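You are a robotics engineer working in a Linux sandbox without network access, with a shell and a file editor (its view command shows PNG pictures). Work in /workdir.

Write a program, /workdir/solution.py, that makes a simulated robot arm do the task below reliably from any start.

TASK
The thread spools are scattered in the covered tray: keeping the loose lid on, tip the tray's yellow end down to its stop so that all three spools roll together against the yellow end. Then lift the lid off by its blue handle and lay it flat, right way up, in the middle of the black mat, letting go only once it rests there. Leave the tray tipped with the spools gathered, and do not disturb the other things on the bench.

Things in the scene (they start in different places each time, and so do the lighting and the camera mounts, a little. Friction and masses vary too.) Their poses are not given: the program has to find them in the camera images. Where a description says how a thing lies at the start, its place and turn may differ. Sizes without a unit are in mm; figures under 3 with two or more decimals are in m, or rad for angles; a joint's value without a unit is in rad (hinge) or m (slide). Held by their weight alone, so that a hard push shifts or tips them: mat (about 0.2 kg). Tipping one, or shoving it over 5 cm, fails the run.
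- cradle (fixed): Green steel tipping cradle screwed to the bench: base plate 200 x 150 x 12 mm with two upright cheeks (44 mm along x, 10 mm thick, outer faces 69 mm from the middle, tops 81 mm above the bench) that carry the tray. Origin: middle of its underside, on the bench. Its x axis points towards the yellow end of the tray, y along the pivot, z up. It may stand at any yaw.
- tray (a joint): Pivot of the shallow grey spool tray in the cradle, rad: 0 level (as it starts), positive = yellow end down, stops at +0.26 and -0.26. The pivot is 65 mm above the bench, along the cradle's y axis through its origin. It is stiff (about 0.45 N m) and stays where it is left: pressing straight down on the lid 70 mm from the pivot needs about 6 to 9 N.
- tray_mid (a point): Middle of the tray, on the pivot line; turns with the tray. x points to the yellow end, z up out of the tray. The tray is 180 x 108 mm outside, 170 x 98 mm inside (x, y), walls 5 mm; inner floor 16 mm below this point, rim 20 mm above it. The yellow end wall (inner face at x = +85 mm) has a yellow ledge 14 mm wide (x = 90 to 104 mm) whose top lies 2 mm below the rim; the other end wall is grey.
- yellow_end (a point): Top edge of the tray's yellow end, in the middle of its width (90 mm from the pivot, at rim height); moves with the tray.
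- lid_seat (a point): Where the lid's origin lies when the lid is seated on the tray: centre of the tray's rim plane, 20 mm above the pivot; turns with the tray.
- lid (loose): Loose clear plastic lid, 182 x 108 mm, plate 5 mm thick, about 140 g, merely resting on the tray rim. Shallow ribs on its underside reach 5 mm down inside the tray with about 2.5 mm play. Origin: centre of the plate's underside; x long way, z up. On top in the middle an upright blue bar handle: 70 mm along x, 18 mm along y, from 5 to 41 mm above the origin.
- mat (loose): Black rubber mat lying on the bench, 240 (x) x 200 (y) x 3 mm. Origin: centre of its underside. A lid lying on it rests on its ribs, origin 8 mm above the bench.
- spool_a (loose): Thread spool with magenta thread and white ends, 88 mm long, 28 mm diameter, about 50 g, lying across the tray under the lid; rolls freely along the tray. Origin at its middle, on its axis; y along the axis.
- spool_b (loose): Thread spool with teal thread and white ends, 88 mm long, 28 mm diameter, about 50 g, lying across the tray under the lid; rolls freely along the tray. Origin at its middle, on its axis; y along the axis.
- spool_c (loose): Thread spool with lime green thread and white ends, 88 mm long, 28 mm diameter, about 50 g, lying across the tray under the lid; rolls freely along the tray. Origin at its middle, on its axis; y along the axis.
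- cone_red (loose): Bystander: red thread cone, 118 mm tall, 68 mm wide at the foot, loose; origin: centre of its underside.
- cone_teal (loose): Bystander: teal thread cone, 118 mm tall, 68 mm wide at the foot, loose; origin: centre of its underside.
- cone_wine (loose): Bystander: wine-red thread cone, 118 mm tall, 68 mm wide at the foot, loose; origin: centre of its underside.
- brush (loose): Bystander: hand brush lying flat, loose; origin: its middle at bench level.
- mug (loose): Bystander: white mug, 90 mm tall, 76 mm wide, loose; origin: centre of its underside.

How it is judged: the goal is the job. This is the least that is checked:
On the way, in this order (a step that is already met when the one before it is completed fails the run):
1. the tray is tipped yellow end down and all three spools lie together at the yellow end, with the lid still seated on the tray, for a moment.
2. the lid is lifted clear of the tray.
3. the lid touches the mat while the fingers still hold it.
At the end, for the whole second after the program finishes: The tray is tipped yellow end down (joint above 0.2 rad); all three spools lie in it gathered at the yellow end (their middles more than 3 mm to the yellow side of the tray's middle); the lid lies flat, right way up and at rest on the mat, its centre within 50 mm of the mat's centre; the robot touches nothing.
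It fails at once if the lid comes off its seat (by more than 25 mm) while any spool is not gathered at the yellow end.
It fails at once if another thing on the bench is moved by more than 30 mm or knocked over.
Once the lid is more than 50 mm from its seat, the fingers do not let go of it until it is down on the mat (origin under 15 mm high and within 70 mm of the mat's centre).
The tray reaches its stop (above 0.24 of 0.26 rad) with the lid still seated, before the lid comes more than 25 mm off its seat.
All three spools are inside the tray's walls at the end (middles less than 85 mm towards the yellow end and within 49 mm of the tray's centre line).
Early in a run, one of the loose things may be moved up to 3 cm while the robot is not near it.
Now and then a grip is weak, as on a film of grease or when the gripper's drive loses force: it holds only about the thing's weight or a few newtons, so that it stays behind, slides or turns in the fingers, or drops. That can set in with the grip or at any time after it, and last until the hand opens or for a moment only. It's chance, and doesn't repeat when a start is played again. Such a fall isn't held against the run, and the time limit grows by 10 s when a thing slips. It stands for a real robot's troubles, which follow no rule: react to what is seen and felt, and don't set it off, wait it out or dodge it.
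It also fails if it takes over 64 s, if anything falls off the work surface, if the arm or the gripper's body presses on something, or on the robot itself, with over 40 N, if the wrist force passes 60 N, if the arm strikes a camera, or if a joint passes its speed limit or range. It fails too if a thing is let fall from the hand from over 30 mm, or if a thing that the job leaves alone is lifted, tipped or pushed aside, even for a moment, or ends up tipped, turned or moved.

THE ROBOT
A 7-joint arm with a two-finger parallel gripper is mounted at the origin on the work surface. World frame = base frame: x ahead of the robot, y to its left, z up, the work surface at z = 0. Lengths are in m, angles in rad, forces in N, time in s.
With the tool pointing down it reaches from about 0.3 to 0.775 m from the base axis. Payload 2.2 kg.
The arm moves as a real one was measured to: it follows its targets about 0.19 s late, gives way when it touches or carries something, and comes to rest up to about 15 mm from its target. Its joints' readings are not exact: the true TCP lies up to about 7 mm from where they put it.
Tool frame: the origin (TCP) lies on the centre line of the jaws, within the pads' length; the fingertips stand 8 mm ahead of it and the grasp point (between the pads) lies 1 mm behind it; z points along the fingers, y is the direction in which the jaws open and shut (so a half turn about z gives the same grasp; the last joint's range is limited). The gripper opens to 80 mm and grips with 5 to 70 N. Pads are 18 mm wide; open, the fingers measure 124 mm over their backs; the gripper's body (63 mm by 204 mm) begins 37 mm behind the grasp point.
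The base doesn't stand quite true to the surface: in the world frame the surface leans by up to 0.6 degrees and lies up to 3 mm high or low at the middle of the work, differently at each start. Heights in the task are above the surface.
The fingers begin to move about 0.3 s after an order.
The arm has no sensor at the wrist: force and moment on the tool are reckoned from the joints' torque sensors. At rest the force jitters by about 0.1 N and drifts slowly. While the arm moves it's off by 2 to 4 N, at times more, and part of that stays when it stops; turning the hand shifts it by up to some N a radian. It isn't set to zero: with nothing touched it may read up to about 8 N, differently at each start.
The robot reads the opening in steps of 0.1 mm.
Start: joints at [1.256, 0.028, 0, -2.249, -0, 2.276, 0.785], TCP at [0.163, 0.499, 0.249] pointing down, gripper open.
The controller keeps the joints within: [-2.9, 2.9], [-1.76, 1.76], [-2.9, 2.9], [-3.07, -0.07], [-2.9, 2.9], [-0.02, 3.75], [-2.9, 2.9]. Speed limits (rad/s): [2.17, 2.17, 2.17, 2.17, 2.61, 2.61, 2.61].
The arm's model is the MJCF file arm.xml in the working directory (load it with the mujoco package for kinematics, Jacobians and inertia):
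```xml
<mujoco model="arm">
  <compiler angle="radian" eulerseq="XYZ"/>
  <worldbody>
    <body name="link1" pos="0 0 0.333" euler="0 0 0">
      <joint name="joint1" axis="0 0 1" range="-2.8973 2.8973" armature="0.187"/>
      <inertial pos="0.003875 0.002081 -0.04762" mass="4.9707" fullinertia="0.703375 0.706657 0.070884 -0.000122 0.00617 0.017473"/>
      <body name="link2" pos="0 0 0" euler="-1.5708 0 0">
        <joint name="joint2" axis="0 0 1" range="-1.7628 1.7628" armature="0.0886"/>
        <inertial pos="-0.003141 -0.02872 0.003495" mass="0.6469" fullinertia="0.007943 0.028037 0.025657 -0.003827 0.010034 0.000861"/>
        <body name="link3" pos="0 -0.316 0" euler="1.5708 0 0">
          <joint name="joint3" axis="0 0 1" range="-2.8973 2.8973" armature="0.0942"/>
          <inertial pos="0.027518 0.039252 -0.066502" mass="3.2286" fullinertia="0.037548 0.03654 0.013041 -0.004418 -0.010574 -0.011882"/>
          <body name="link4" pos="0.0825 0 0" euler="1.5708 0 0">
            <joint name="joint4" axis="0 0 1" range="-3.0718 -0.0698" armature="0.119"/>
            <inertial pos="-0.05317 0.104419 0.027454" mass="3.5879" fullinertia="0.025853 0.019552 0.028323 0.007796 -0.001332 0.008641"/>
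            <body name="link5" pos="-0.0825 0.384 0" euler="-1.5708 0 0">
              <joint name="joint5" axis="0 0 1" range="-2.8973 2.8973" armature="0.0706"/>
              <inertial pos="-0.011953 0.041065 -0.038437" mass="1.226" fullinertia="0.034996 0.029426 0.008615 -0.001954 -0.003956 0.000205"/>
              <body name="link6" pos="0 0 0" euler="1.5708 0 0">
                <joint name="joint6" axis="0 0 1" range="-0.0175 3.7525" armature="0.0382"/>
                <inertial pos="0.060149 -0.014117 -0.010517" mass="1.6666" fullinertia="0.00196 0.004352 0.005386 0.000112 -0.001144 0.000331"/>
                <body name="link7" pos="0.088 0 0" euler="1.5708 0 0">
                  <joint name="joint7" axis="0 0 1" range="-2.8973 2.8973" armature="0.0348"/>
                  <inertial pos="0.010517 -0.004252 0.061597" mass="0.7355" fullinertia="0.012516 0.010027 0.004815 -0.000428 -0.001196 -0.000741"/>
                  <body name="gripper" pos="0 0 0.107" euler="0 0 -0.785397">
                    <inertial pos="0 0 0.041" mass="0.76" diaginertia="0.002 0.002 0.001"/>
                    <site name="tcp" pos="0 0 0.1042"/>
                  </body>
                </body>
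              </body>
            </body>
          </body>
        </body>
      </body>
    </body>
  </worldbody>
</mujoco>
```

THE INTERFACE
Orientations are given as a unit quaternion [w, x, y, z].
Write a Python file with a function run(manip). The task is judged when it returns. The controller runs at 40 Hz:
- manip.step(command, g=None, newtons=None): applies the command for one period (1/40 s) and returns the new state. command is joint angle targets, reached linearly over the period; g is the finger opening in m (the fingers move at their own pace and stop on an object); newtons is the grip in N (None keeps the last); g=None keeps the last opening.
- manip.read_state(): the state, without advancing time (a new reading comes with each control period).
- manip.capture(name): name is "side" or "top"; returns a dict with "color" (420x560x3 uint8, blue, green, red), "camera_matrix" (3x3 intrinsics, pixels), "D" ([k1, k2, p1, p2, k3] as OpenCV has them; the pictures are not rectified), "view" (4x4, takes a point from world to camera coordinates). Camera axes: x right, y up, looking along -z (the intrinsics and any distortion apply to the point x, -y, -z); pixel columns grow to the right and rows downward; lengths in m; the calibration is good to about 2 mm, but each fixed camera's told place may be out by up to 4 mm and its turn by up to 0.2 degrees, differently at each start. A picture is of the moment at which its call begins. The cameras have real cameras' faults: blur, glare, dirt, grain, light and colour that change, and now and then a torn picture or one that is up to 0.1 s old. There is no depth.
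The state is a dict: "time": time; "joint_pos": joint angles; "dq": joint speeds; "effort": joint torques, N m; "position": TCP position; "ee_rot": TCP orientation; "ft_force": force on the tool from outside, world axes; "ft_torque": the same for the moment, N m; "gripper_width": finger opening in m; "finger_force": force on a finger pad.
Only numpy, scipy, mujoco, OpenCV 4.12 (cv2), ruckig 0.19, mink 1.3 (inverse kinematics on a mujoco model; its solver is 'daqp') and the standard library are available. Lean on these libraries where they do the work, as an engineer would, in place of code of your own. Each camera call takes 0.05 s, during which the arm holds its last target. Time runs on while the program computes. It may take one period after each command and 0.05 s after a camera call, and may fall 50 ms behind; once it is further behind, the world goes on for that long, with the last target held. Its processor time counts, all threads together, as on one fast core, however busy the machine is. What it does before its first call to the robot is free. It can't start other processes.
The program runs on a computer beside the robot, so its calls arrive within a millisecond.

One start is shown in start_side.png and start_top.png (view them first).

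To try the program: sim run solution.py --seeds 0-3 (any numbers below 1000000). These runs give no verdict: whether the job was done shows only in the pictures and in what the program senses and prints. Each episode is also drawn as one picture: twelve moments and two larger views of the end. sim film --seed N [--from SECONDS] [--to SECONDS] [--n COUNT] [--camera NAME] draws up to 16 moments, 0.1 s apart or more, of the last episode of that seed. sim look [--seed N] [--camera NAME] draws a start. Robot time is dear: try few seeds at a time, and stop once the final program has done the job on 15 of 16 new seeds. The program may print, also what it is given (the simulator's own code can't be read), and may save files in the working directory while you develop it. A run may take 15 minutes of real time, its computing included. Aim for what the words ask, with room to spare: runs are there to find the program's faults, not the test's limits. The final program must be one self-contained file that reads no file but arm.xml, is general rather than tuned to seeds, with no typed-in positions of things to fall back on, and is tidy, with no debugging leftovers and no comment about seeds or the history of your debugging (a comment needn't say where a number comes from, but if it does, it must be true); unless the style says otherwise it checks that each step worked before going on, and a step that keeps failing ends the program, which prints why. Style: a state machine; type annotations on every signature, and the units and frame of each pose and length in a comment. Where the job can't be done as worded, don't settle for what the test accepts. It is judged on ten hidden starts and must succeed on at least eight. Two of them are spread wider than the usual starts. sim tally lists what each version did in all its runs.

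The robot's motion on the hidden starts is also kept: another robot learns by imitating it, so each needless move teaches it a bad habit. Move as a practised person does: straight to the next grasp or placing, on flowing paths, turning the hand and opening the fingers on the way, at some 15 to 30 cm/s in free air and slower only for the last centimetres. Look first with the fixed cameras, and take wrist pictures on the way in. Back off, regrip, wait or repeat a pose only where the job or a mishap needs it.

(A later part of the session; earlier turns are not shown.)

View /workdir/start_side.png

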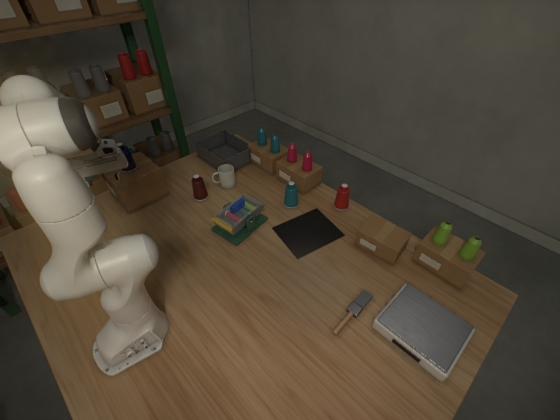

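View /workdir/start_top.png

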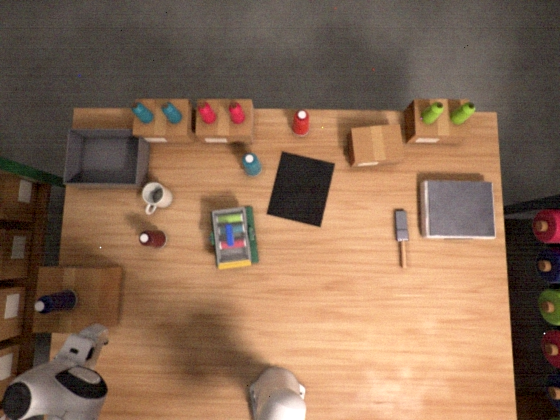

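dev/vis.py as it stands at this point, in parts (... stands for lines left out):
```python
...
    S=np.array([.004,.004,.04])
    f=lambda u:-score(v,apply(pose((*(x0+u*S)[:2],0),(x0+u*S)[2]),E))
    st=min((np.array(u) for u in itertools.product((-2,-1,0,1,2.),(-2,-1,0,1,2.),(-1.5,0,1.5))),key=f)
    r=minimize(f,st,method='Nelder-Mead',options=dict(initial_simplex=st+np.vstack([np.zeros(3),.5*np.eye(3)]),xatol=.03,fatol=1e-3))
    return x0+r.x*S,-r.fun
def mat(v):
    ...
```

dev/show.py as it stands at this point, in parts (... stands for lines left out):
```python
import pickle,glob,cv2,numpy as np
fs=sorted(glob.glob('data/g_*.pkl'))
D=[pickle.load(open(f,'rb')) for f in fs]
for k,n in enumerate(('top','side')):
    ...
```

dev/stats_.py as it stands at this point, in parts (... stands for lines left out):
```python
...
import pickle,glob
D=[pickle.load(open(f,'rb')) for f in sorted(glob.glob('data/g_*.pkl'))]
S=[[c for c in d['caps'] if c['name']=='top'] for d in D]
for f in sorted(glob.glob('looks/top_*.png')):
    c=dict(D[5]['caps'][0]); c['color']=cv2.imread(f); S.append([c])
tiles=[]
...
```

```bash
cd /workdir; cat > solution.py <<'E'
"""Tip the covered spool tray to its stop, then lay its lid on the mat.

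The job is a state machine (class Job):

    SURVEY -> TIP -> CHECK_TRAY -> GRASP -> CARRY -> RELEASE -> VERIFY -> DONE

A lost lid leads to FIND_LID and from there back to GRASP.

Units are m, rad, N and s. A "frame" is a 4x4 matrix from a thing's own coordinates to the world
(the robot's base frame). A "hand pose" is [x, y, z, yaw, pitch]: the TCP in the world (m) and the
turn of the downward hand about the vertical and then about its jaw axis (rad).
"""
from __future__ import annotations

import itertools
from collections import Counter, deque
from dataclasses import dataclass
from enum import Enum, auto
from pathlib import Path
from typing import Any, Callable, Iterator, Sequence

import cv2
import mink
import mujoco
import numpy as np
import ruckig
from scipy.optimize import least_squares, minimize
from scipy.spatial.transform import Rotation

Array = np.ndarray
Vector = Sequence[float] | Array
Solid = tuple[Array, Array]  # a frame, and boxes [low corner, high corner] in that frame (m)

# ---- The things ----
PIVOT_HEIGHT = 0.065  # m above the bench
STOP_TILT = 0.26  # rad, yellow end down
SEAT_HEIGHT = 0.020  # m, tray frame z of the seated lid's origin
LID_TOP = 0.025  # m, tray frame z of the seated lid's upper face
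LEDGE = (0.095, 0.019)  # m, tray frame x and z of the top of the yellow end
LID_REST = 0.008  # m, height above the bench of the lid's origin when it lies on the mat
HANDLE_WIDTH = 0.018  # m
MAT_SIZE = (0.240, 0.200)  # m, mat frame x and y
MAT_TOP = 0.003  # m above the bench
CRADLE_BOXES = np.array([[[-0.100, -0.075, 0.000], [0.100, 0.075, 0.012]],  # m, cradle frame
                         [[-0.022, 0.059, 0.012], [0.022, 0.069, 0.081]],
                         [[-0.022, -0.069, 0.012], [0.022, -0.059, 0.081]]])
TRAY_BOXES = np.array([[[-0.090, -0.054, -0.020], [0.090, 0.054, 0.022]],  # m, tray frame
                       [[0.090, -0.054, 0.013], [0.104, 0.054, 0.018]]])
HANDLE_BOXES = np.array([[[-0.035, -0.009, 0.005], [0.035, 0.009, 0.041]]])  # m, lid frame
HANDLE_CORNERS = np.array(list(itertools.product(*HANDLE_BOXES[0].T)))  # m, lid frame
HANDLE_MIDDLE = HANDLE_CORNERS.mean(axis=0)  # m, lid frame

# ---- The robot and its motion ----
PERIOD = 1 / 40  # s
LAG_STEPS = 8  # control periods by which the arm trails its targets
FINGERTIP = 0.008  # m, tool frame z of the fingertips
FREE_SPEED = 0.28  # m/s
TOUCH_SPEED = 0.045  # m/s
ACCELERATION = 0.8  # m/s^2
JERK = 5.0  # m/s^3
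TURN_RADIUS = 0.25  # m of path that a radian of hand turn counts as
OPENING = 0.056  # m: straddles the handle, and both fingertips still stand on the lid
GRIP = 25.0  # N
LOOSE_GRIP = 5.0  # N: lets the lid settle between the pads
GRASP_HEIGHT = 0.024  # m, lid frame z of the TCP on the handle
TRAVEL_HEIGHT = 0.190  # m, world z of the TCP: the hand and a held lid clear the cones
STOP_FORCE = 15.0  # N, more than the pivot's friction takes
MAX_FORCE = 28.0  # N
REST_FORCE = 6.0  # N, more than the force reading's error in motion
MAX_TRIES = 4  # of any one state

# Capsules around the arm, to tell what it hides: body, two ends in the body's frame, radius (m).
ARM_CAPSULES = [("link2", (0, 0, 0), (0, -0.316, 0), 0.085),
                ("link4", (0, 0, -0.05), (0, 0, 0.05), 0.075),
                ("link4", (0, 0, 0), (-0.0825, 0.12, 0), 0.070),
                ("link5", (0, 0, -0.26), (0, 0.03, -0.14), 0.062),
                ("link5", (0, 0.07, -0.12), (0, 0.08, 0), 0.050),
                ("link5", (0, -0.01, 0), (0, 0.07, 0), 0.056),
                ("link6", (0, 0, 0), (0.088, 0, 0), 0.054),
                ("link7", (0, 0, -0.04), (0, 0, 0.09), 0.052),
                ("gripper", (0, -0.075, 0.033), (0, 0.075, 0.033), 0.040)]

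# ---- Plan view of the bench ----
CELL = 0.004  # m
PLAN_X, PLAN_Y = np.meshgrid(np.arange(0.2, 0.88, CELL), np.arange(-0.6, 0.6, CELL), indexing="ij")  # m, world
CAMERA_WEIGHT = {"top": 0.6, "side": 0.4}


class Failure(Exception):
    """The job cannot go on; the message says why."""


# ================================ Geometry ================================

def frame(position: Vector = (0, 0, 0), yaw: float = 0.0, pitch: float = 0.0, roll: float = 0.0) -> Array:
    """The frame at a position (m), turned about z, then y, then x (rad)."""
    matrix = np.eye(4)
    matrix[:3, :3] = Rotation.from_euler("ZYX", [yaw, pitch, roll]).as_matrix()
    matrix[:3, 3] = position
    return matrix


def transform(matrix: Array, points: Vector) -> Array:
    """Points (m) given in a frame, expressed in that frame's parent."""
    return np.asarray(points) @ matrix[:3, :3].T + matrix[:3, 3]


def heading(matrix: Array) -> float:
    """World yaw (rad) of a frame's x axis."""
    return float(np.arctan2(matrix[1, 0], matrix[0, 0]))


def tray_frame(cradle: Array, tilt: float) -> Array:
    """Frame of the tray's middle at a tilt (rad)."""
    return cradle @ frame((0, 0, PIVOT_HEIGHT), pitch=tilt)


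def seat_frame(cradle: Array, tilt: float) -> Array:
    """Frame of the lid seated on the tray at a tilt (rad)."""
    return tray_frame(cradle, tilt) @ frame((0, 0, SEAT_HEIGHT))


def solids(cradle: Array, tilt: float, covered: bool) -> list[Solid]:
    """The opaque parts of the cradle, the tray at a tilt (rad) and, if covered, the lid."""
    parts = [(cradle, CRADLE_BOXES), (tray_frame(cradle, tilt), TRAY_BOXES)]
    return parts + [(seat_frame(cradle, tilt), HANDLE_BOXES)] if covered else parts


def box_edges(boxes: Array) -> Array:
    """Box edges cut into short pieces of six points each (m, in the boxes' frame)."""
    pieces = []
    for box, axis in itertools.product(boxes, range(3)):
        length = box[1, axis] - box[0, axis]  # m
        if length < 0.015:
            continue
        count = 6 * max(1, round(length / 0.025))
        for i, j in itertools.product((0, 1), repeat=2):
            points = np.empty((count, 3))
            points[:, axis] = box[0, axis] + (np.arange(count) + 0.5) / count * length
            points[:, (axis + 1) % 3] = box[i, (axis + 1) % 3]
            points[:, (axis + 2) % 3] = box[j, (axis + 2) % 3]
            pieces.append(points.reshape(-1, 6, 3))
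    return np.concatenate(pieces)


# ================================ Vision ================================

def lookup(image: Array, pixels: Array) -> Array:
    """Image values at an array of [column, row] positions (pixels)."""
    grid = pixels.astype(np.float32).reshape(-1, pixels.shape[-2], 2)
    return cv2.remap(image, grid, None, cv2.INTER_LINEAR).reshape(pixels.shape[:-1] + image.shape[2:])


class View:
    """One camera's picture, colour-balanced on the bench, with its calibration."""

    def __init__(self, name: str, shots: list[dict[str, Any]], shift: Array, arm_spheres: Array) -> None:
        """shift (m, world) is by how much this camera misplaces things; see Arm.spheres for the spheres."""
        self.name = name
        self.arm_spheres = arm_spheres
        self.intrinsics = np.asarray(shots[0]["camera_matrix"])
        self.distortion = np.asarray(shots[0]["D"])
        self.to_camera = np.diag([1.0, -1.0, -1.0, 1.0]) @ np.asarray(shots[0]["view"]) @ frame(shift)
        self.eye = np.linalg.inv(self.to_camera)[:3, 3]  # m, world
        raw = np.sort([shot["color"] for shot in shots], axis=0)[len(shots) // 2].astype(np.float32)
        bench = np.dstack([PLAN_X, PLAN_Y, 0 * PLAN_X])[10:120:4, 30:270:4]  # m, world
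        wood = np.median(self.sample(raw, bench).reshape(-1, 3), axis=0)
        self.colour = cv2.GaussianBlur(raw * np.float32([0.55, 0.75, 1.0] / (wood + 1)), (0, 0), 0.7)
        root = np.sqrt(self.colour + 0.02)
        self.slopes = [cv2.Sobel(root, -1, dx, 1 - dx, scale=1 / 8) for dx in (1, 0)]
        blue, green, red = cv2.split(self.colour)
        total = blue + green + red + 0.3
        self.blue = np.clip(((blue - np.maximum(green, red)) / total + 0.02) / 0.15, 0, 1)
        self.yellow = np.clip(((np.minimum(green, red) - blue) / total - 0.09) / 0.1, 0, 1)
        self.green = (np.clip(((green - red) / total + 0.02) / 0.06, 0, 1)
                      * np.clip((0.7 - green) / 0.2, 0, 1) * (1 - self.blue))

    def project(self, points: Array) -> Array:
        """Pixel positions of world points (m)."""
        local = transform(self.to_camera, points)
        x, y = local[..., 0] / local[..., 2], local[..., 1] / local[..., 2]
        k1, k2, p1, p2, k3 = self.distortion
        r2 = x * x + y * y
        radial = 1 + r2 * (k1 + r2 * (k2 + r2 * k3))
        bent = np.stack([x * radial + 2 * p1 * x * y + p2 * (r2 + 2 * x * x),
                         y * radial + 2 * p2 * x * y + p1 * (r2 + 2 * y * y)], axis=-1)
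        return bent * np.diag(self.intrinsics)[:2] + self.intrinsics[:2, 2]

    def sample(self, image: Array, points: Array) -> Array:
        """Image values at world points (m)."""
        return lookup(image, self.project(points))

    def plan(self, image: Array, height: float) -> Array:
        """The image laid onto the plan grid at a world height (m)."""
        return self.sample(image, np.dstack([PLAN_X, PLAN_Y, np.full_like(PLAN_X, height)]))

    def sees(self, points: Array, parts: Sequence[Solid] = ()) -> Array:
        """Which world points (m) are hidden neither by the arm nor by the parts."""
        rays = points - self.eye
        depth = np.linalg.norm(rays, axis=-1, keepdims=True)
        centres = self.arm_spheres[:, :3] - self.eye
        along = np.minimum(rays / depth @ centres.T, depth)
        hidden = ((centres ** 2).sum(axis=1) - along ** 2 < self.arm_spheres[:, 3] ** 2).any(axis=-1)
        skin = 3e-4  # m: a point on a box's surface is not inside it
        for matrix, boxes in parts:
            inverse = np.linalg.inv(matrix)
            start = transform(inverse, points)[..., None, :]
            ray = transform(inverse, self.eye) - start + 1e-12
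            low, high = (boxes[:, 0] + skin - start) / ray, (boxes[:, 1] - skin - start) / ray
            enters, leaves = np.minimum(low, high).max(axis=-1), np.maximum(low, high).min(axis=-1)
            hidden |= (np.maximum(enters, 0) < leaves).any(axis=-1)
        return ~hidden

    def visible_edges(self, parts: Sequence[Solid]) -> Array:
        """The pieces of the parts' edges that this camera sees (m, world)."""
        edges = np.concatenate([transform(matrix, box_edges(boxes)) for matrix, boxes in parts])
        return edges[self.sees(edges[:, 1::3], parts).all(axis=1)]

    def edge_match(self, edges: Array) -> float:
        """How well edge pieces (m, world) lie on colour steps in the picture, from 0 to 1."""
        if len(edges) == 0:
            return 0.0
        pixels = self.project(edges)
        chord = pixels[:, -1] - pixels[:, 0]
        length = np.linalg.norm(chord, axis=1) + 1e-9
        across_x, across_y = (lookup(slope, pixels).mean(axis=1) for slope in self.slopes)
        step = np.linalg.norm(across_x * chord[:, 1:] - across_y * chord[:, :1], axis=1) / length
        return float(np.average(step / (step + 0.2), weights=length))


def bar_kernel(yaw: float, centre: float, half_x: float, half_y: float) -> Array:
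    """Plan-view averaging kernel: a rectangle at x = centre (all in m) of a frame with this yaw (rad)."""
    x, y = np.meshgrid(*[np.arange(-32, 33) * CELL] * 2, indexing="ij")
    along, across = x * np.cos(yaw) + y * np.sin(yaw) - centre, y * np.cos(yaw) - x * np.sin(yaw)
    mask = np.clip((half_x - abs(along)) / CELL + 0.5, 0, 1) * np.clip((half_y - abs(across)) / CELL + 0.5, 0, 1)
    return (mask / mask.sum()).astype(np.float32)


# Per yaw (rad): kernels for the blue handle, the yellow ledge and the green base plate.
CRADLE_TEMPLATES = [(yaw, [1.5 * bar_kernel(yaw, 0, 0.035, 0.009) - bar_kernel(yaw, 0, 0.05, 0.03),
                           1.5 * bar_kernel(yaw, 0.095, 0.01, 0.054) - bar_kernel(yaw, 0.095, 0.03, 0.07),
                           bar_kernel(yaw, 0, 0.1, 0.075)])
                    for yaw in np.radians(np.arange(0, 360, 12))]


def spot_cradle(views: list[View]) -> Array:
    """Rough world [x, y (m), yaw (rad)] of the cradle with its tray level, from its colours."""
    layers = [sum(CAMERA_WEIGHT[view.name] * view.plan(getattr(view, colour), height) for view in views)
              for colour, height in (("blue", 0.118), ("yellow", 0.083), ("green", 0.012))]  # m, world z
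    best_score, best = -np.inf, np.zeros(3)
    for yaw, kernels in CRADLE_TEMPLATES:
        score = sum(cv2.filter2D(layer, -1, kernel, borderType=cv2.BORDER_CONSTANT)
                    for layer, kernel in zip(layers, kernels))
        cell = np.unravel_index(score.argmax(), score.shape)
        if score[cell] > best_score:
            best_score, best = score[cell], np.array([PLAN_X[cell], PLAN_Y[cell], yaw])
    return best


def fit_cradle(view: View, guess: Array) -> tuple[Array, float]:
    """Refine the cradle's world [x, y (m), yaw (rad)] on its edges; also returns the edge match."""
    start = frame((*guess[:2], 0), guess[2])
    edges = transform(np.linalg.inv(start), view.visible_edges(solids(start, 0.0, True)))  # m, cradle frame
    unit = np.array([0.004, 0.004, 0.04])  # m, m, rad

    def cost(steps: Vector) -> float:
        x, y, yaw = guess + unit * steps
        return -view.edge_match(transform(frame((x, y, 0), yaw), edges))

    seed = np.array(min(itertools.product(range(-3, 4), range(-3, 4), (-2.0, 0.0, 2.0)), key=cost))
    simplex = seed + np.vstack([np.zeros(3), 0.5 * np.eye(3)])
    result = minimize(cost, seed, method="Nelder-Mead",
                      options={"initial_simplex": simplex, "xatol": 0.03, "fatol": 1e-3})
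    return guess + unit * result.x, -float(result.fun)


def measure_tilt(views: list[View], cradle: Array, covered: bool) -> float:
    """The tray's tilt (rad) that best fits its edges."""
    tilts = np.arange(0.0, 0.33, 0.01)
    trays = [tray_frame(cradle, tilt) for tilt in tilts]
    to_tray = np.linalg.inv(tray_frame(cradle, STOP_TILT))
    parts = solids(cradle, STOP_TILT, covered)
    match = np.zeros(len(tilts))
    for view in views:
        edges = transform(to_tray, view.visible_edges(parts[1:]))  # m, tray frame
        match += [len(edges) * view.edge_match(transform(tray, edges)) for tray in trays]
    return float(tilts[match.argmax()])


def grey_half_colours(view: View, cradle: Array, tilt: float, covered: bool) -> Array:
    """Per strip across the tray's grey half, how far its colour is from the others' (NaN if hidden)."""
    lanes = np.linspace(0.014, 0.036, 6)  # m, tray frame y: beside the handle
    x, y = np.meshgrid(np.arange(-0.070, -0.014, 0.007), np.r_[-lanes, lanes], indexing="ij")  # m, tray frame
    points = transform(tray_frame(cradle, tilt), np.dstack([x, y, np.full_like(x, 0.010)]))
    seen = view.sees(points, solids(cradle, tilt, covered)[2:])
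    usable = seen.sum(axis=1) >= 3
    contrast = np.full(len(x), np.nan)
    if usable.sum() >= 3:
        colour = (view.sample(view.colour, points) * seen[..., None]).sum(axis=1)[usable]
        chroma = colour / colour.sum(axis=1, keepdims=True)
        contrast[usable] = np.linalg.norm(chroma[:, None] - chroma, axis=2).max(axis=1)
    return contrast


def spools_gathered(views: list[View], cradle: Array, covered: bool) -> bool | None:
    """Whether the tipped tray's grey half is free of spools; None if too much of it is hidden."""
    contrasts = np.array([grey_half_colours(view, cradle, STOP_TILT, covered) for view in views])
    if np.isnan(contrasts).all(axis=0).sum() > 2:
        return None
    clearest = contrasts[np.isnan(contrasts).sum(axis=1).argmin()]
    return bool(np.nanmax(clearest) < 0.05)


def spot_mat(view: View) -> Array | None:
    """World [x, y (m), yaw (rad)] of a dark rectangle of the mat's size, if one is in full view."""
    brightness = cv2.GaussianBlur(view.plan(view.colour[..., 2].copy(), MAT_TOP), (0, 0), 0.8)
    best_misfit, best = 0.17, None
    for threshold in (0.25, 0.35, 0.45, 0.55, 0.65, 0.75):
        dark = cv2.morphologyEx(np.uint8(brightness < threshold), cv2.MORPH_OPEN, np.ones((5, 5), np.uint8))
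        for outline in cv2.findContours(dark, cv2.RETR_LIST, cv2.CHAIN_APPROX_NONE)[0]:
            (column, row), sides, degrees = cv2.minAreaRect(outline)
            if min(sides) < 30:
                continue
            size = (np.sort(sides)[::-1] + 1) * CELL  # m
            misfit = np.abs(size / MAT_SIZE - 1).sum() + 1 - cv2.contourArea(outline) / np.prod(sides)
            if misfit < best_misfit:
                yaw = np.radians((90 if sides[0] > sides[1] else 0) - degrees)
                best_misfit, best = misfit, np.array([PLAN_X[0, 0] + row * CELL, PLAN_Y[0, 0] + column * CELL, yaw])
    return best


def find_mat(views: list[View]) -> Array | None:
    """The mat's frame, from the cameras that see all of it."""
    sightings = [sighting for sighting in map(spot_mat, views) if sighting is not None]  # m, m, rad; world
    agreeing = [sighting for sighting in sightings if np.linalg.norm(sighting[:2] - sightings[0][:2]) < 0.025]
    return frame((*np.mean(agreeing, axis=0)[:2], 0), agreeing[0][2]) if agreeing else None


def handle_silhouette(view: View, lid: Array, pixels: Array) -> Array:
    """How much of each pixel the handle of the lid in this frame covers, from 0 to 1."""
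    corners = view.project(transform(lid, HANDLE_CORNERS))
    hull = corners[cv2.convexHull(corners.astype(np.float32), returnPoints=False)[:, 0]]
    sides = np.roll(hull, -1, axis=0) - hull
    inward = sides[:, ::-1] * [-1, 1] / np.linalg.norm(sides, axis=1, keepdims=True)
    depth = (pixels @ inward.T - (hull * inward).sum(axis=1)).min(axis=1)  # pixels inside the outline
    return 0.5 + 0.5 * np.tanh(depth)


def fit_lid(views: list[View], guess: Vector, spread: Vector) -> tuple[Array, float]:
    """Fit the lid to the blue of its handle; returns its frame and the best camera's correlation.

    guess is the lid's world [x, y, z (m), yaw, pitch (rad)], spread how uncertain each of these is.
    """
    guess = np.asarray(guess, dtype=float)
    middle = transform(frame(guess[:3], *guess[3:]), HANDLE_MIDDLE)  # m, world
    patches = []
    for view in views:
        across = np.stack(np.meshgrid(*[np.arange(-0.056, 0.057, 0.0028)] * 2), axis=-1).reshape(-1, 2)  # m
        points = middle + across @ view.to_camera[:2, :3]  # m, world: a patch that faces the camera
        if view.sees(transform(frame(guess[:3], *guess[3:]), HANDLE_CORNERS)).sum() >= 4:
            pixels = view.project(points[view.sees(points)])
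            blue = lookup(view.blue, pixels)
            patches.append((view, pixels, (blue - blue.mean()) / (np.linalg.norm(blue - blue.mean()) + 0.1)))

    def templates(steps: Array) -> Iterator[tuple[Array, Array]]:
        pose = guess + steps * spread
        for view, pixels, blue in patches:
            cover = handle_silhouette(view, frame(pose[:3], *pose[3:]), pixels)
            yield (cover - cover.mean()) / (np.linalg.norm(cover - cover.mean()) + 1e-6), blue

    def residuals(steps: Array) -> Array:
        return np.concatenate([cover - blue for cover, blue in templates(steps)] + [0.08 * steps])

    fitted = least_squares(residuals, np.zeros(5), max_nfev=15).x
    pose = guess + fitted * spread
    return frame(pose[:3], *pose[3:]), max((float(cover @ blue) for cover, blue in templates(fitted)), default=0.0)


def search_lid(views: list[View], near: Array) -> Array | None:
    """The frame of a lid that fell somewhere around a world point (m), if it can be seen."""
    offsets = np.arange(-0.22, 0.22, 0.005)  # m
    grid = np.stack(np.meshgrid(near[0] + offsets, near[1] + offsets, np.arange(0.03, 0.15, 0.01)), axis=-1)
    blue = sum(CAMERA_WEIGHT[view.name] * view.sample(cv2.GaussianBlur(view.blue, (0, 0), 3), grid) for view in views)
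    origin = grid[np.unravel_index(blue.argmax(), blue.shape)] - HANDLE_MIDDLE  # m, world
    fits = [fit_lid(views, (*origin, yaw, 0.0), (0.02, 0.02, 0.02, 1.0, 0.3))
            for yaw in np.radians([0, 60, 120])]
    best = int(np.argmax([match for _, match in fits]))
    lid, match = fits[best]
    if match < 0.6:
        return None
    if lid[2, 3] < 0.016:  # m: so low that it lies flat on the bench or the mat
        lid, _ = fit_lid(views, (*lid[:2, 3], LID_REST, heading(lid), 0.0), (0.02, 0.02, 1e-3, 0.5, 1e-3))
    return lid


# ================================ Motion ================================

@dataclass
class Leg:
    """A straight move that starts before the one ahead of it ends, so that the two blend."""

    goal: Array  # hand pose, world
    speed: float = FREE_SPEED  # m/s
    overlap: float = 0.0  # s


def blend(start: Array, legs: Sequence[Leg]) -> Iterator[Array]:
    """Hand poses (world), one per period, from a start along the sum of jerk-limited legs."""
    profiles, previous, begin, end = [], start, 0.0, 0.0
    for leg in legs:
        change = leg.goal - previous
        length = max(np.linalg.norm(change[:3]), TURN_RADIUS * np.abs(change[3:]).max(), 1e-4)  # m
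        request = ruckig.InputParameter(1)
        request.target_position = [length]
        request.max_velocity, request.max_acceleration, request.max_jerk = [leg.speed], [ACCELERATION], [JERK]
        profile = ruckig.Trajectory(1)
        ruckig.Ruckig(1).calculate(request, profile)
        begin = max(begin, end - leg.overlap, end - profile.duration)
        end = begin + profile.duration
        profiles.append((begin, profile, change / length))
        previous = leg.goal
    for time in np.arange(PERIOD, end + PERIOD, PERIOD):
        yield start + sum(direction * profile.at_time(np.clip(time - begin, 0, profile.duration))[0][0]
                          for begin, profile, direction in profiles)


class Arm:
    """Cartesian control of the soft arm, with a trim that takes out its sag in free air."""

    def __init__(self, manip: Any) -> None:
        self.manip = manip
        self.model = mujoco.MjModel.from_xml_path(str(Path("arm.xml")))
        self.data = mujoco.MjData(self.model)
        self.configuration = mink.Configuration(self.model)
        self.hand_task = mink.FrameTask("tcp", "site", position_cost=1.0, orientation_cost=0.3)
        self.elbow_task = mink.PostureTask(self.model, cost=[0, 0, 0.01, 0, 0, 0, 0])
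        self.elbow_task.set_target(np.zeros(7))
        self.limits = [mink.ConfigurationLimit(self.model, min_distance_from_limits=0.05),
                       mink.VelocityLimit(self.model, {f"joint{i}": 1.8 for i in range(1, 8)})]  # rad/s
        self.state = manip.read_state()
        self.configuration.update(np.array(self.state["joint_pos"]))
        x_axis = Rotation.from_quat(self.state["ee_rot"], scalar_first=True).apply([1, 0, 0])
        self.pose = np.array([*self.position, np.arctan2(x_axis[1], x_axis[0]), 0.0])  # wanted hand pose, world
        self.trim = np.zeros(3)  # m, world, added to the wanted position
        self.trimming = True
        self.poses = deque([self.pose] * (LAG_STEPS + 1), maxlen=LAG_STEPS + 1)
        self.heights = deque([self.position[2]], maxlen=7)  # m, world z of the TCP
        self.free_forces = deque([self.state["ft_force"][2]], maxlen=16)  # N, world z, touching nothing
        self.opening: float | None = None  # m
        self.grip: float | None = None  # N

    @property
    def position(self) -> Array:
        """Measured TCP position (m, world)."""
        return np.array(self.state["position"])

    @property
    def push(self) -> float:
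        """How hard the hand presses down (N)."""
        return float(self.state["ft_force"][2] - np.median(self.free_forces))

    @property
    def stalled(self) -> bool:
        """Whether the hand has stopped sinking."""
        return self.heights[0] - self.heights[-1] < 0.001

    @property
    def holding(self) -> bool:
        """Whether the closed fingers still have something between them."""
        return self.state["gripper_width"] > 0.6 * HANDLE_WIDTH

    def spheres(self) -> Array:
        """Spheres [x, y, z, radius] (m, world) that cover the arm as it stands."""
        self.data.qpos[:] = self.state["joint_pos"]
        mujoco.mj_kinematics(self.model, self.data)
        finger = self.state["gripper_width"] / 2 + 0.01  # m, tool frame y
        fingers = [("gripper", (0, y, 0.07), (0, y, 0.102), 0.013) for y in (-finger, finger)]
        spheres = []
        for name, first, last, radius in ARM_CAPSULES + fingers:
            body = self.data.body(name)
            centres = np.linspace(first, last, 6) @ body.xmat.reshape(3, 3).T + body.xpos
            spheres.append(np.c_[centres, np.full(6, radius)])
        return np.vstack(spheres)

    def solve(self, configuration: mink.Configuration, pose: Array, period: float) -> None:
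        """Move a configuration towards a hand pose (world) as far as it gets in a period (s)."""
        self.hand_task.set_target(mink.SE3.from_matrix(frame(pose[:3], pose[3], pose[4], np.pi)))
        speeds = mink.solve_ik(configuration, [self.hand_task, self.elbow_task], period, "daqp", 1e-5,
                               limits=self.limits)
        configuration.integrate_inplace(speeds, period)

    def reaches(self, pose: Array) -> bool:
        """Whether the arm gets to a hand pose (world) with its elbow still bent."""
        trial = mink.Configuration(self.model, self.configuration.q)
        for _ in range(20):
            self.solve(trial, pose, 0.2)
        return bool(np.linalg.norm(self.hand_task.compute_error(trial)) < 0.003 and trial.q[3] < -0.75)

    def fingers(self, opening: float, grip: float = GRIP) -> None:
        """Order an opening (m) and a grip (N), from the next period on."""
        self.opening, self.grip = opening, grip

    def step(self, pose: Array) -> None:
        """Head for a hand pose (world) for one period."""
        self.pose = pose
        self.poses.append(pose)
        self.solve(self.configuration, pose + [*self.trim, 0, 0], PERIOD)
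        self.state = self.manip.step(self.configuration.q, g=self.opening, newtons=self.grip)
        self.heights.append(self.position[2])
        if self.trimming:
            self.free_forces.append(self.state["ft_force"][2])
            error = self.poses[0][:3] - self.position  # m, world
            velocity = (self.poses[1] - self.poses[0])[:3] / PERIOD  # m/s, world
            error -= velocity * (velocity @ error) / (velocity @ velocity + 0.06 ** 2)  # lag is not sag
            self.trim = np.clip(self.trim + 2.5 * PERIOD * error, -0.015, 0.015)

    def move(self, legs: Sequence[Leg], until: Callable[[], bool] | None = None, settle: float = 0.0) -> bool:
        """Follow the legs and hold their end for a time (s); True if the condition cut this short."""
        for pose in itertools.chain(blend(self.pose, legs), [legs[-1].goal] * round(settle / PERIOD)):
            self.step(pose)
            if until is not None and until():
                return True
        return False

    def hold(self, seconds: float, until: Callable[[], bool] | None = None) -> bool:
        """Keep the wanted pose for a time (s); True if the condition cut this short."""
        return self.move([Leg(self.pose)], until, seconds)

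    def brake(self) -> None:
        """Come to rest from a move that was cut short."""
        stride = self.poses[-1] - self.poses[-2]
        for share in np.linspace(1, 0, 9)[1:]:
            self.step(self.pose + share * stride)

    def raised(self, height: float) -> Array:
        """The wanted hand pose, moved straight up to at least a world height (m)."""
        return np.array([*self.pose[:2], max(self.pose[2], height), *self.pose[3:]])

    def hand_yaws(self, yaw: float, position: Vector) -> list[float]:
        """The hand yaws (rad) along a line of this yaw that the last joint allows at a world position (m)."""
        centre = np.arctan2(position[1], position[0]) + np.pi / 4  # rad, hand yaw with the last joint at zero
        return [turn for turn in yaw + np.pi * np.arange(-3, 4) if abs(turn - centre) < 2.5]


def hand_pose(thing: Array, point: Vector, yaw: float, lean: float) -> Array:
    """The hand pose (world) at a point (m) of a thing's frame, leaning (rad) towards the thing's +x."""
    return np.array([*transform(thing, point), yaw, lean * np.sign(np.cos(yaw - heading(thing)))])


# ================================ The job ================================

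class State(Enum):
    SURVEY = auto()
    TIP = auto()
    CHECK_TRAY = auto()
    GRASP = auto()
    CARRY = auto()
    RELEASE = auto()
    FIND_LID = auto()
    VERIFY = auto()
    DONE = auto()


class Job:
    """The state machine: each state's method does its step, checks it and returns the next state."""

    def __init__(self, manip: Any) -> None:
        self.manip = manip
        self.arm = Arm(manip)
        self.shifts = {name: np.zeros(3) for name in CAMERA_WEIGHT}  # m, world: each camera's error
        self.cradle = self.mat = self.lid = np.eye(4)  # frames
        self.covered = True  # the lid is seated on the tray
        self.felt_stop = False  # the last press tipped the tray all the way to a hard stop
        self.seat_error = 0.0  # m, tray frame z: the lid's height as felt less its height as seen
        self.trouble = ""

    def run(self) -> None:
        steps = {State.SURVEY: self.survey, State.TIP: self.tip, State.CHECK_TRAY: self.check_tray,
                 State.GRASP: self.grasp, State.CARRY: self.carry, State.RELEASE: self.release,
                 State.FIND_LID: self.find_lid, State.VERIFY: self.verify}
        state, tries = State.SURVEY, Counter()
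        while state is not State.DONE:
            tries[state] += 1
            if tries[state] > MAX_TRIES:
                raise Failure(f"{state.name} was tried {MAX_TRIES} times; last trouble: {self.trouble}")
            state = steps[state]()

    def retry(self, state: State, trouble: str) -> State:
        """Report a failed check and name the state that deals with it."""
        self.trouble = trouble
        print(f"{self.arm.state['time']:.1f} s: {trouble}; going to {state.name}")
        return state

    def look(self, count: int = 1) -> list[View]:
        """The top and side views, each the median of a number of pictures."""
        shots = [{name: self.manip.capture(name) for name in CAMERA_WEIGHT} for _ in range(count)]
        spheres = self.arm.spheres()
        return [View(name, [shot[name] for shot in shots], self.shifts[name], spheres) for name in CAMERA_WEIGHT]

    def track_mat(self, views: list[View]) -> None:
        """Follow the mat if it has been moved a little."""
        mat = find_mat(views)
        if mat is not None and np.linalg.norm(mat[:2, 3] - self.mat[:2, 3]) < 0.06:
            self.mat = mat

    def choose_yaw(self, thing: Array) -> float:
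        """The hand yaw (rad) along a thing that needs the least turning, from here to it and on to the mat."""
        pairs = itertools.product(self.arm.hand_yaws(heading(thing), thing[:3, 3]),
                                  self.arm.hand_yaws(heading(self.mat), self.mat[:3, 3]))
        return min((abs(here - self.arm.pose[3]) + abs(there - here), here) for here, there in pairs)[1]

    def legs_over(self, goal: Array) -> list[Leg]:
        """Legs that bring the hand over a hand pose (world), clear of everything on the bench."""
        if np.linalg.norm(goal[:2] - self.arm.pose[:2]) < 0.015 and abs(goal[3] - self.arm.pose[3]) < 0.1:
            return []
        return [Leg(self.arm.raised(TRAVEL_HEIGHT)), Leg(np.array([*goal[:2], TRAVEL_HEIGHT, *goal[3:]]), overlap=0.35)]

    def step_aside(self) -> None:
        """Swing the hand back and to the left, out of both cameras' lines of sight."""
        self.arm.trimming = True
        bearing = np.arctan2(self.arm.pose[1], self.arm.pose[0]) + 0.5  # rad, world
        aside = np.array([0.42 * np.cos(bearing), 0.42 * np.sin(bearing), 0.24, self.arm.pose[3], 0.0])
        self.arm.move([Leg(self.arm.raised(TRAVEL_HEIGHT)), Leg(aside, overlap=0.35)], settle=0.2)

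    def survey(self) -> State:
        """Find the cradle and the mat with both cameras."""
        top, side = self.look(3)
        top_fit, top_match = fit_cradle(top, spot_cradle([top, side]))  # m, m, rad; world
        side_fit, side_match = fit_cradle(side, top_fit)
        mat = find_mat([top, side])
        if mat is None:
            return self.retry(State.SURVEY, "the mat is not seen")
        if max(top_match, side_match) < 0.18:
            return self.retry(State.SURVEY, "the cradle is not seen")
        agree = np.all(np.abs(side_fit - top_fit) < (0.02, 0.02, 0.05))
        side_share = CAMERA_WEIGHT["side"] if agree else float(side_match > top_match + 0.08)
        x, y, yaw = top_fit + side_share * (side_fit - top_fit)
        if agree:
            self.shifts = {"top": np.array([*(top_fit[:2] - (x, y)), 0]), "side": np.array([*(side_fit[:2] - (x, y)), 0])}
        self.cradle, self.mat = frame((x, y, 0), yaw), mat
        return State.TIP

    def tip(self) -> State:
        """Press the yellow end down with the fingertips until the tray stands against its stop."""
        arm = self.arm
        level, tipped = tray_frame(self.cradle, 0.0), tray_frame(self.cradle, STOP_TILT)
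        yaw = self.choose_yaw(self.cradle)
        # Tray frame x and z (m) of the spot to press, and the lean (rad) that keeps the hand off the handle.
        spots = [(0.065, LID_TOP, 0.15), (0.055, LID_TOP, 0.06)] if self.covered else [(*LEDGE, 0.0)]
        for lever, surface, lean in spots:
            stop = hand_pose(tipped, (lever, 0, surface + FINGERTIP), yaw, lean)
            if arm.reaches(stop):
                break
        else:
            raise Failure("the tray's yellow end is out of reach")
        touch_height = transform(level, (lever, 0, surface + FINGERTIP))[2]  # m, world z
        above = np.array([*stop[:2], touch_height + 0.018, *stop[3:]])
        contact_height = -np.inf  # m, world z of the TCP at the first touch

        def at_stop() -> bool:
            nonlocal contact_height
            if arm.trimming and arm.position[2] < touch_height + 0.012:
                arm.trimming = False
            if not arm.trimming and (arm.state["finger_force"] > 1.0 or arm.push > REST_FORCE):
                contact_height = max(contact_height, arm.position[2])
            self.felt_stop = contact_height - arm.position[2] > 0.7 * STOP_TILT * lever
            return arm.push > MAX_FORCE or (self.felt_stop and arm.stalled and arm.push > STOP_FORCE)

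        arm.fingers(OPENING if self.covered else 0.0)
        arm.trimming = True
        if not arm.move([*self.legs_over(above), Leg(above, overlap=0.6),
                         Leg(stop - [0, 0, 0.075, 0, 0], TOUCH_SPEED, 0.25)], at_stop):
            self.felt_stop = False
        felt = transform(np.linalg.inv(tipped), arm.position)[2] - surface - FINGERTIP  # m, tray frame z
        self.felt_stop &= abs(felt) < 0.014
        self.seat_error = float(np.clip(felt, -0.01, 0.01))
        if self.covered:
            return State.CHECK_TRAY
        arm.move([Leg(arm.raised(TRAVEL_HEIGHT))], settle=0.2)
        return State.VERIFY

    def check_tray(self) -> State:
        """With the lid still on, make sure that the tray is at its stop and the spools have rolled down."""
        arm = self.arm
        views = self.look()
        self.track_mat(views)
        gathered = spools_gathered(views, self.cradle, True)
        if gathered is False:
            arm.hold(0.4)
            views = self.look(3)
            gathered = spools_gathered(views, self.cradle, True)
        if not gathered:
            self.step_aside()
            views = self.look(3)
            gathered = spools_gathered(views, self.cradle, True)
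        if not (self.felt_stop or measure_tilt(views, self.cradle, True) > STOP_TILT - 0.025):
            arm.move([Leg(arm.raised(0.13))], settle=0.2)
            return self.retry(State.TIP, "the tray is not at its stop")
        if not gathered:
            return self.retry(State.TIP, "the spools have not all rolled down")
        self.lid = seat_frame(self.cradle, STOP_TILT) @ frame((0, 0, self.seat_error))
        return State.GRASP

    def grasp(self) -> State:
        """Take the handle between the pads, square to the lid."""
        arm, lid = self.arm, self.lid
        pressing = not arm.trimming and arm.push > REST_FORCE
        yaw = arm.pose[3] if pressing else self.choose_yaw(lid)
        lean = -np.arcsin(lid[2, 0])
        goal = hand_pose(lid, (0, 0, GRASP_HEIGHT), yaw, lean)
        arm.fingers(OPENING)
        if pressing:  # the fingers already straddle the handle's line: rise off the lid and glide along it
            lever = transform(np.linalg.inv(lid), arm.position)[0]  # m, lid frame x

            def off_lid() -> bool:
                arm.trimming |= transform(np.linalg.inv(lid), arm.poses[0][:3])[2] > GRASP_HEIGHT
                return False

            arm.move([Leg(hand_pose(lid, (lever, 0, GRASP_HEIGHT + 0.008), yaw, lean)), Leg(goal, overlap=0.25)], off_lid)
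        else:
            def blocked() -> bool:
                return arm.state["finger_force"] > 2.0 and arm.state["gripper_width"] > 0.04

            arm.trimming = True
            above = hand_pose(lid, (0, 0, GRASP_HEIGHT + 0.035), yaw, lean)
            if arm.move([*self.legs_over(above), Leg(above, overlap=0.6), Leg(goal, 0.08, 0.3)], blocked, 0.15):
                arm.pose = np.array([*arm.position + 0.008 * lid[:3, 2], *arm.pose[3:]])
                if np.linalg.norm(arm.position - goal[:3]) > 0.012:
                    return self.retry(State.FIND_LID, "the fingers met something beside the handle")

        def closed() -> bool:
            return not arm.holding or (arm.state["finger_force"] > 0.7 * GRIP
                                       and arm.state["gripper_width"] < HANDLE_WIDTH + 0.003)

        arm.fingers(0.0)
        arm.hold(0.35)
        arm.trimming = False
        self.track_mat(self.look())
        firm = arm.hold(0.8, closed)
        if not (firm and arm.holding):
            return self.retry(State.FIND_LID, "no firm grip on the handle")
        return State.CARRY

    def carry(self) -> State:
        """Lift the lid off, level it, square it to the mat and lower it until the mat bears it."""
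        arm = self.arm
        yaws = np.array(arm.hand_yaws(heading(self.mat), self.mat[:3, 3]))
        yaw = yaws[np.abs(yaws - arm.pose[3]).argmin()]
        rest = hand_pose(self.mat, (0, 0, LID_REST + GRASP_HEIGHT), yaw, 0.0)
        on_mat = np.linalg.norm(self.lid[:3, 3] - self.mat[:3, 3]) < 0.05
        height = rest[2] + 0.025 if on_mat else TRAVEL_HEIGHT  # m, world z
        off_seat = arm.pose + [*0.02 * self.lid[:3, 2], 0, 0]
        legs = [Leg(off_seat, 0.12),
                Leg(np.array([*off_seat[:2], height, off_seat[3], 0.0]), overlap=0.3),
                Leg(np.array([*rest[:2], height, yaw, 0.0]), overlap=0.35),
                Leg(rest + [0, 0, 0.022, 0, 0], overlap=0.0 if on_mat else 0.7),
                Leg(rest - [0, 0, 0.04, 0, 0], TOUCH_SPEED, 0.25)]
        start = arm.position  # m, world

        def down_or_lost() -> bool:
            sinking = arm.poses[-1][2] < arm.poses[0][2]
            arm.trimming = (np.linalg.norm(arm.position - start) > 0.012
                            and not (sinking and arm.position[2] < rest[2] + 0.035))
            return not arm.holding or (sinking and arm.stalled and arm.push > REST_FORCE)

        self.covered = False
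        borne = arm.move(legs, down_or_lost)
        early = arm.position[2] - rest[2]  # m
        if borne and arm.holding and 0.007 < early < 0.05:
            borne = self.settle_lid(rest)
        if not arm.holding:
            arm.brake()
            return self.retry(State.FIND_LID, "the lid slipped out of the fingers")
        if not borne or arm.position[2] - rest[2] > 0.02:
            arm.pose = np.array([*arm.position, *arm.pose[3:]])
            self.lid = frame(arm.position - [0, 0, GRASP_HEIGHT], arm.pose[3])
            return self.retry(State.CARRY, "the lid did not come to rest on the mat")
        return State.RELEASE

    def settle_lid(self, rest: Array) -> bool:
        """Ease the grip so that a lid that has slid or turned in it goes flat; rest is the hand pose (world) due."""
        arm = self.arm

        def flat() -> bool:
            return not arm.holding or arm.position[2] < rest[2] + 0.004

        def flat_or_firm() -> bool:
            return flat() or (arm.stalled and arm.push > STOP_FORCE)

        arm.fingers(0.0, LOOSE_GRIP)
        borne = arm.hold(0.35, flat) or arm.move([Leg(rest - [0, 0, 0.04, 0, 0], TOUCH_SPEED)], flat_or_firm)
        arm.fingers(0.0)
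        return borne

    def release(self) -> State:
        """Stop pressing, open the fingers and rise clear of the handle."""
        arm = self.arm

        def free() -> bool:
            return arm.state["gripper_width"] > HANDLE_WIDTH + 0.012

        self.lid = frame((*arm.position[:2], LID_REST), arm.pose[3])
        arm.fingers(OPENING)
        arm.move([Leg(np.array([*arm.pose[:2], arm.position[2], *arm.pose[3:]]))])
        if not arm.hold(1.0, free):
            return self.retry(State.RELEASE, "the fingers did not open")
        arm.move([Leg(arm.raised(0.13))], settle=0.2)
        return State.VERIFY

    def find_lid(self) -> State:
        """Open the hand and see where the lid lies: still on its seat, or wherever it fell."""
        arm = self.arm

        def opened() -> bool:
            return arm.state["gripper_width"] > OPENING - 0.01

        lost_at = arm.position  # m, world
        seat = seat_frame(self.cradle, STOP_TILT)
        arm.fingers(OPENING)
        arm.hold(1.0, opened)
        views = self.look()
        lid, match = fit_lid(views, (*seat[:3, 3], heading(seat), STOP_TILT), (0.004, 0.004, 0.004, 0.05, 0.05))
        if match < 0.7 or np.linalg.norm(lid[:3, 3] - seat[:3, 3]) > 0.005:
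            self.step_aside()
            views = self.look(3)
            self.track_mat(views)
            lid = search_lid(views, lost_at)
            if lid is None:
                lid = search_lid(views, self.lid[:3, 3])
            if lid is None:
                return self.retry(State.FIND_LID, "the lid is not seen")
        self.covered = np.linalg.norm(lid[:3, 3] - seat[:3, 3]) < 0.006 and abs(lid[:3, 0] @ seat[:3, 0]) > 0.99
        self.lid = seat @ frame((0, 0, self.seat_error)) if self.covered else lid
        return State.GRASP

    def verify(self) -> State:
        """See that the lid lies in the middle of the mat and that the tray is as it should be left."""
        for attempt in range(2):
            views = self.look(1 + 2 * attempt)
            lid, match = fit_lid(views, (*self.lid[:3, 3], heading(self.lid), 0.0), (0.02, 0.02, 0.002, 0.1, 0.02))
            placed = match > 0.5 and np.linalg.norm(lid[:2, 3] - self.mat[:2, 3]) < 0.035
            tipped = measure_tilt(views, self.cradle, False) > STOP_TILT - 0.04
            gathered = spools_gathered(views, self.cradle, False)
            if placed and tipped and gathered is not False:
                return State.DONE
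            if attempt == 0:
                self.step_aside()
        if not placed:
            return self.retry(State.FIND_LID, "the lid is not in the middle of the mat")
        return self.retry(State.TIP, "the tray or the spools have moved back")


def run(manip: Any) -> None:
    """Do the job, or print why it was given up."""
    cv2.setNumThreads(1)
    try:
        Job(manip).run()
        print("Done: the tray is tipped, the spools are gathered and the lid lies on the mat.")
    except Failure as failure:
        print(f"Gave up: {failure}")
E
cat > dev/wrap.py <<'E'
import sys,pickle,numpy as np
sys.path.insert(0,'/workdir')
import solution as S
FAULT=None
class Spy:
    def __init__(s,m): s.m=m; s.log=[]; s.caps=[]; s.job=None; s.tag=''; s.hook=None; s.looks=[]
    def read_state(s): return s.m.read_state()
    def step(s,q,g=None,newtons=None):
        if s.hook: g,newtons=s.hook(s,g,newtons)
        st=s.m.step(q,g=g,newtons=newtons); a=s.job.arm
        s.log.append((s.tag,a.pose.copy(),a.trim.copy(),a.trimming,a.push,st)); 
        return s.mod(s,st) if getattr(s,'mod',None) else st
    def capture(s,n):
        c=dict(s.m.capture(n)); s.caps.append(c); return c
def run(manip,setup=None,name='r'):
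    spy=Spy(manip); job=S.Job(spy); spy.job=job
    if setup: setup(spy)
    for n in 'survey tip check_tray grasp carry release find_lid verify settle_lid step_aside'.split():
        def w(*a,f=getattr(job,n),n=n):
            old=spy.tag; spy.tag=n; t=manip.read_state()['time']; r=f(*a); spy.tag=old
            print(f'{n} {t:.1f}-{manip.read_state()["time"]:.1f}',end='; '); return r
        setattr(job,n,w)
    lk=job.look
    def look(c=1):
        spy.caps=[]; v=lk(c); spy.looks.append(dict(tag=spy.tag,caps=spy.caps,spheres=v[0].arm_spheres,shifts=dict(job.shifts),lid=job.lid,t=job.arm.state['time'])); return v
    job.look=look
    try: job.run(); print('DONE')
    except S.Failure as e: print('GAVE UP',e)
    finally:
        print('cradle',job.cradle[:2,3].round(3),round(S.heading(job.cradle),2),'seat_err',round(job.seat_error,4),'felt',job.felt_stop)
        pickle.dump(dict(log=spy.log,looks=spy.looks,cradle=job.cradle,mat=job.mat,shifts=job.shifts),open('/workdir/logs/%s_%.0f_%.0f.pkl'%(name,*job.cradle[:2,3]*1000),'wb'))
E
cat > dev/off.py <<'E'
import sys,pickle,glob,time,cv2,numpy as np
sys.path.insert(0,'.')
import solution as S
np.set_printoptions(precision=3,suppress=True,linewidth=200)
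cv2.setNumThreads(1)
far=np.array([[0,0,-5,.01]])
D=[pickle.load(open(f,'rb')) for f in sorted(glob.glob('data/g_*.pkl'))]
for d in D:
    t=time.process_time()
    vs=[S.View(n,[c for c in d['caps'] if c['name']==n],np.zeros(3),far) for n in('top','side')]
    a,sa=S.fit_cradle(vs[0],S.spot_cradle(vs)); b,sb=S.fit_cradle(vs[1],a); m=S.find_mat(vs); t=time.process_time()-t
    x=.6*a+.4*b
    vs=[S.View(n,[c for c in d['caps'] if c['name']==n][:1],np.r_[(f-x)[:2],0],far) for n,f in(('top',a),('side',b))]
    C=S.frame((*x[:2],0),x[2]); t2=time.process_time(); L=S.search_lid(vs,C[:3,3]+[.05,.05,0]); t2=time.process_time()-t2
    rel=np.linalg.inv(S.seat_frame(C,0))@L
    print(a,b-a,round(sa,2),round(sb,2),round(t,2),'tilt',S.measure_tilt(vs,C,True),'spools',np.array([np.nanmax(S.grey_half_colours(v,C,0,True)) for v in vs]),'lid',rel[:3,3],rel[:3,0],round(t2,2))
for f in sorted(glob.glob('looks/top_*.png')):
    c=dict(D[5]['caps'][0]); c['color']=cv2.imread(f); v=S.View('top',[c],np.zeros(3),far)
    a,sa=S.fit_cradle(v,S.spot_cradle([v])); m=S.find_mat([v]); C=S.frame((*a[:2],0),a[2])
    hand=S.transform(np.linalg.inv(C)@m,[[x,y,0] for x in(-.03,.03) for y in(-.102,.102)])
    gap=np.linalg.norm(np.maximum(abs(hand[:,:2])-[.104,.072],0),axis=1).min()
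    print(f[-7:-4],a,round(sa,2),m[:2,3],'gap',round(gap,3),'spool',np.nanmax(S.grey_half_colours(v,C,0,True)).round(3),'lidmatch',round(S.fit_lid([v],(*a[:2],.085,a[2],0),(.004,.004,.004,.05,.05))[1],2))
E
python dev/off.py
```

```text
[0.529 0.156 3.245] [-0.008 -0.004  0.   ] 0.23 0.3 0.45 tilt 0.0 spools [0.123 0.064] lid [-0.    -0.001  0.003] [-0.998 -0.012  0.061] 0.13
[0.523 0.043 3.722] [-0.001  0.002 -0.001] 0.32 0.31 0.45 tilt 0.0 spools [0.179 0.094] lid [0.008 0.    0.008] [-0.967 -0.051 -0.25 ] 0.14
[0.632 0.125 2.813] [-0.005 -0.012 -0.005] 0.27 0.35 0.45 tilt 0.0 spools [0.133 0.137] lid [ 0.005 -0.001  0.002] [ 0.999  0.012 -0.029] 0.14
[0.613 0.052 0.521] [-0.    -0.004 -0.01 ] 0.31 0.32 0.47 tilt 0.0 spools [0.162 0.099] lid [-0.007 -0.    -0.004] [ 0.854  0.02  -0.519] 0.16
[0.484 0.24  3.64 ] [0.    0.001 0.025] 0.31 0.32 0.47 tilt 0.02 spools [0.126 0.102] lid [-0.    -0.002  0.005] [-0.977 -0.024 -0.21 ] 0.16
[0.608 0.193 5.499] [ 0.006  0.004 -0.006] 0.27 0.31 0.42 tilt 0.02 spools [0.124 0.063] lid [-0.     0.002 -0.   ] [ 0.998  0.014 -0.059] 0.13
[0.665 0.144 4.94 ] [-0.     0.     0.001] 0.25 0.3 0.42 tilt 0.0 spools [0.185 0.105] lid [-0.002  0.003 -0.001] [-0.998  0.048 -0.026] 0.14
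[0.592 0.08  4.561] [-0.001  0.005 -0.   ] 0.29 0.27 0.42 tilt 0.0 spools [0.186 0.096] lid [ 0.012 -0.001  0.013] [-0.943  0.081 -0.322] 0.14
100 [0.606 0.171 3.447] 0.31 [ 0.535 -0.177] gap 0.143 spool 0.118 lidmatch 0.94
101 [0.509 0.132 0.575] 0.3 [ 0.444 -0.173] gap 0.091 spool 0.146 lidmatch 0.94
102 [0.481 0.162 5.051] 0.29 [ 0.485 -0.136] gap 0.08 spool 0.115 lidmatch 0.93
103 [0.646 0.099 2.293] 0.28 [ 0.53  -0.193] gap 0.105 spool 0.099 lidmatch 0.94
104 [0.577 0.116 3.94 ] 0.29 [ 0.64  -0.263] gap 0.161 spool 0.217 lidmatch 0.89
105 [0.496 0.276 0.034] 0.3 [ 0.517 -0.138] gap 0.238 spool 0.196 lidmatch 0.95
106 [0.542 0.153 6.095] 0.27 [ 0.449 -0.139] gap 0.127 spool 0.16 lidmatch 0.93
107 [0.567 0.075 1.491] 0.32 [ 0.602 -0.295] gap 0.156 spool 0.169 lidmatch 0.96
108 [0.485 0.219 5.331] 0.21 [ 0.451 -0.231] gap 0.22 spool 0.133 lidmatch 0.95
109 [0.649 0.268 5.229] 0.24 [ 0.408 -0.16 ] gap 0.308 spool 0.153 lidmatch 0.95
110 [0.595 0.128 0.025] 0.32 [ 0.53  -0.214] gap 0.166 spool 0.135 lidmatch 0.94
111 [0.611 0.067 1.019] 0.34 [ 0.548 -0.301] gap 0.147 spool 0.208 lidmatch 0.93
112 [0.531 0.149 3.25 ] 0.32 [ 0.602 -0.29 ] gap 0.266 spool 0.128 lidmatch 0.93
113 [ 0.619 -0.029  0.705] 0.33 [ 0.424 -0.304] gap 0.118 spool 0.183 lidmatch 0.92
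114 [0.552 0.01  1.277] 0.34 [ 0.521 -0.248] gap 0.046 spool 0.218 lidmatch 0.88
115 [0.501 0.04  2.044] 0.24 [ 0.464 -0.281] gap 0.099 spool 0.167 lidmatch 0.94
116 [0.581 0.116 2.867] 0.22 [ 0.574 -0.278] gap 0.203 spool 0.082 lidmatch 0.88
117 [0.568 0.085 5.422] 0.33 [ 0.402 -0.314] gap 0.228 spool 0.147 lidmatch 0.94
118 [0.507 0.274 4.537] 0.24 [ 0.545 -0.277] gap 0.332 spool 0.084 lidmatch 0.92
119 [0.523 0.234 4.058] 0.29 [ 0.483 -0.226] gap 0.232 spool 0.179 lidmatch 0.94
120 [0.58  0.028 0.993] 0.31 [ 0.496 -0.263] gap 0.08 spool 0.171 lidmatch 0.93
121 [0.511 0.174 0.526] 0.34 [ 0.451 -0.243] gap 0.199 spool 0.175 lidmatch 0.95
122 [0.528 0.088 4.499] 0.27 [ 0.589 -0.22 ] gap 0.093 spool 0.201 lidmatch 0.91
123 [0.559 0.099 4.311] 0.28 [ 0.642 -0.186] gap 0.078 spool 0.144 lidmatch 0.92
124 [0.645 0.196 1.566] 0.29 [ 0.556 -0.17 ] gap 0.159 spool 0.22 lidmatch 0.91
125 [0.493 0.029 4.31 ] 0.28 [ 0.562 -0.236] gap 0.045 spool 0.151 lidmatch 0.96
126 [0.593 0.076 3.035] 0.28 [ 0.611 -0.209] gap 0.104 spool 0.151 lidmatch 0.92
127 [0.499 0.122 2.575] 0.25 [ 0.508 -0.191] gap 0.109 spool 0.127 lidmatch 0.94
128 [0.549 0.178 5.702] 0.29 [ 0.581 -0.299] gap 0.255 spool 0.147 lidmatch 0.95
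129 [0.467 0.107 2.745] 0.29 [ 0.559 -0.356] gap 0.252 spool 0.162 lidmatch 0.95
```

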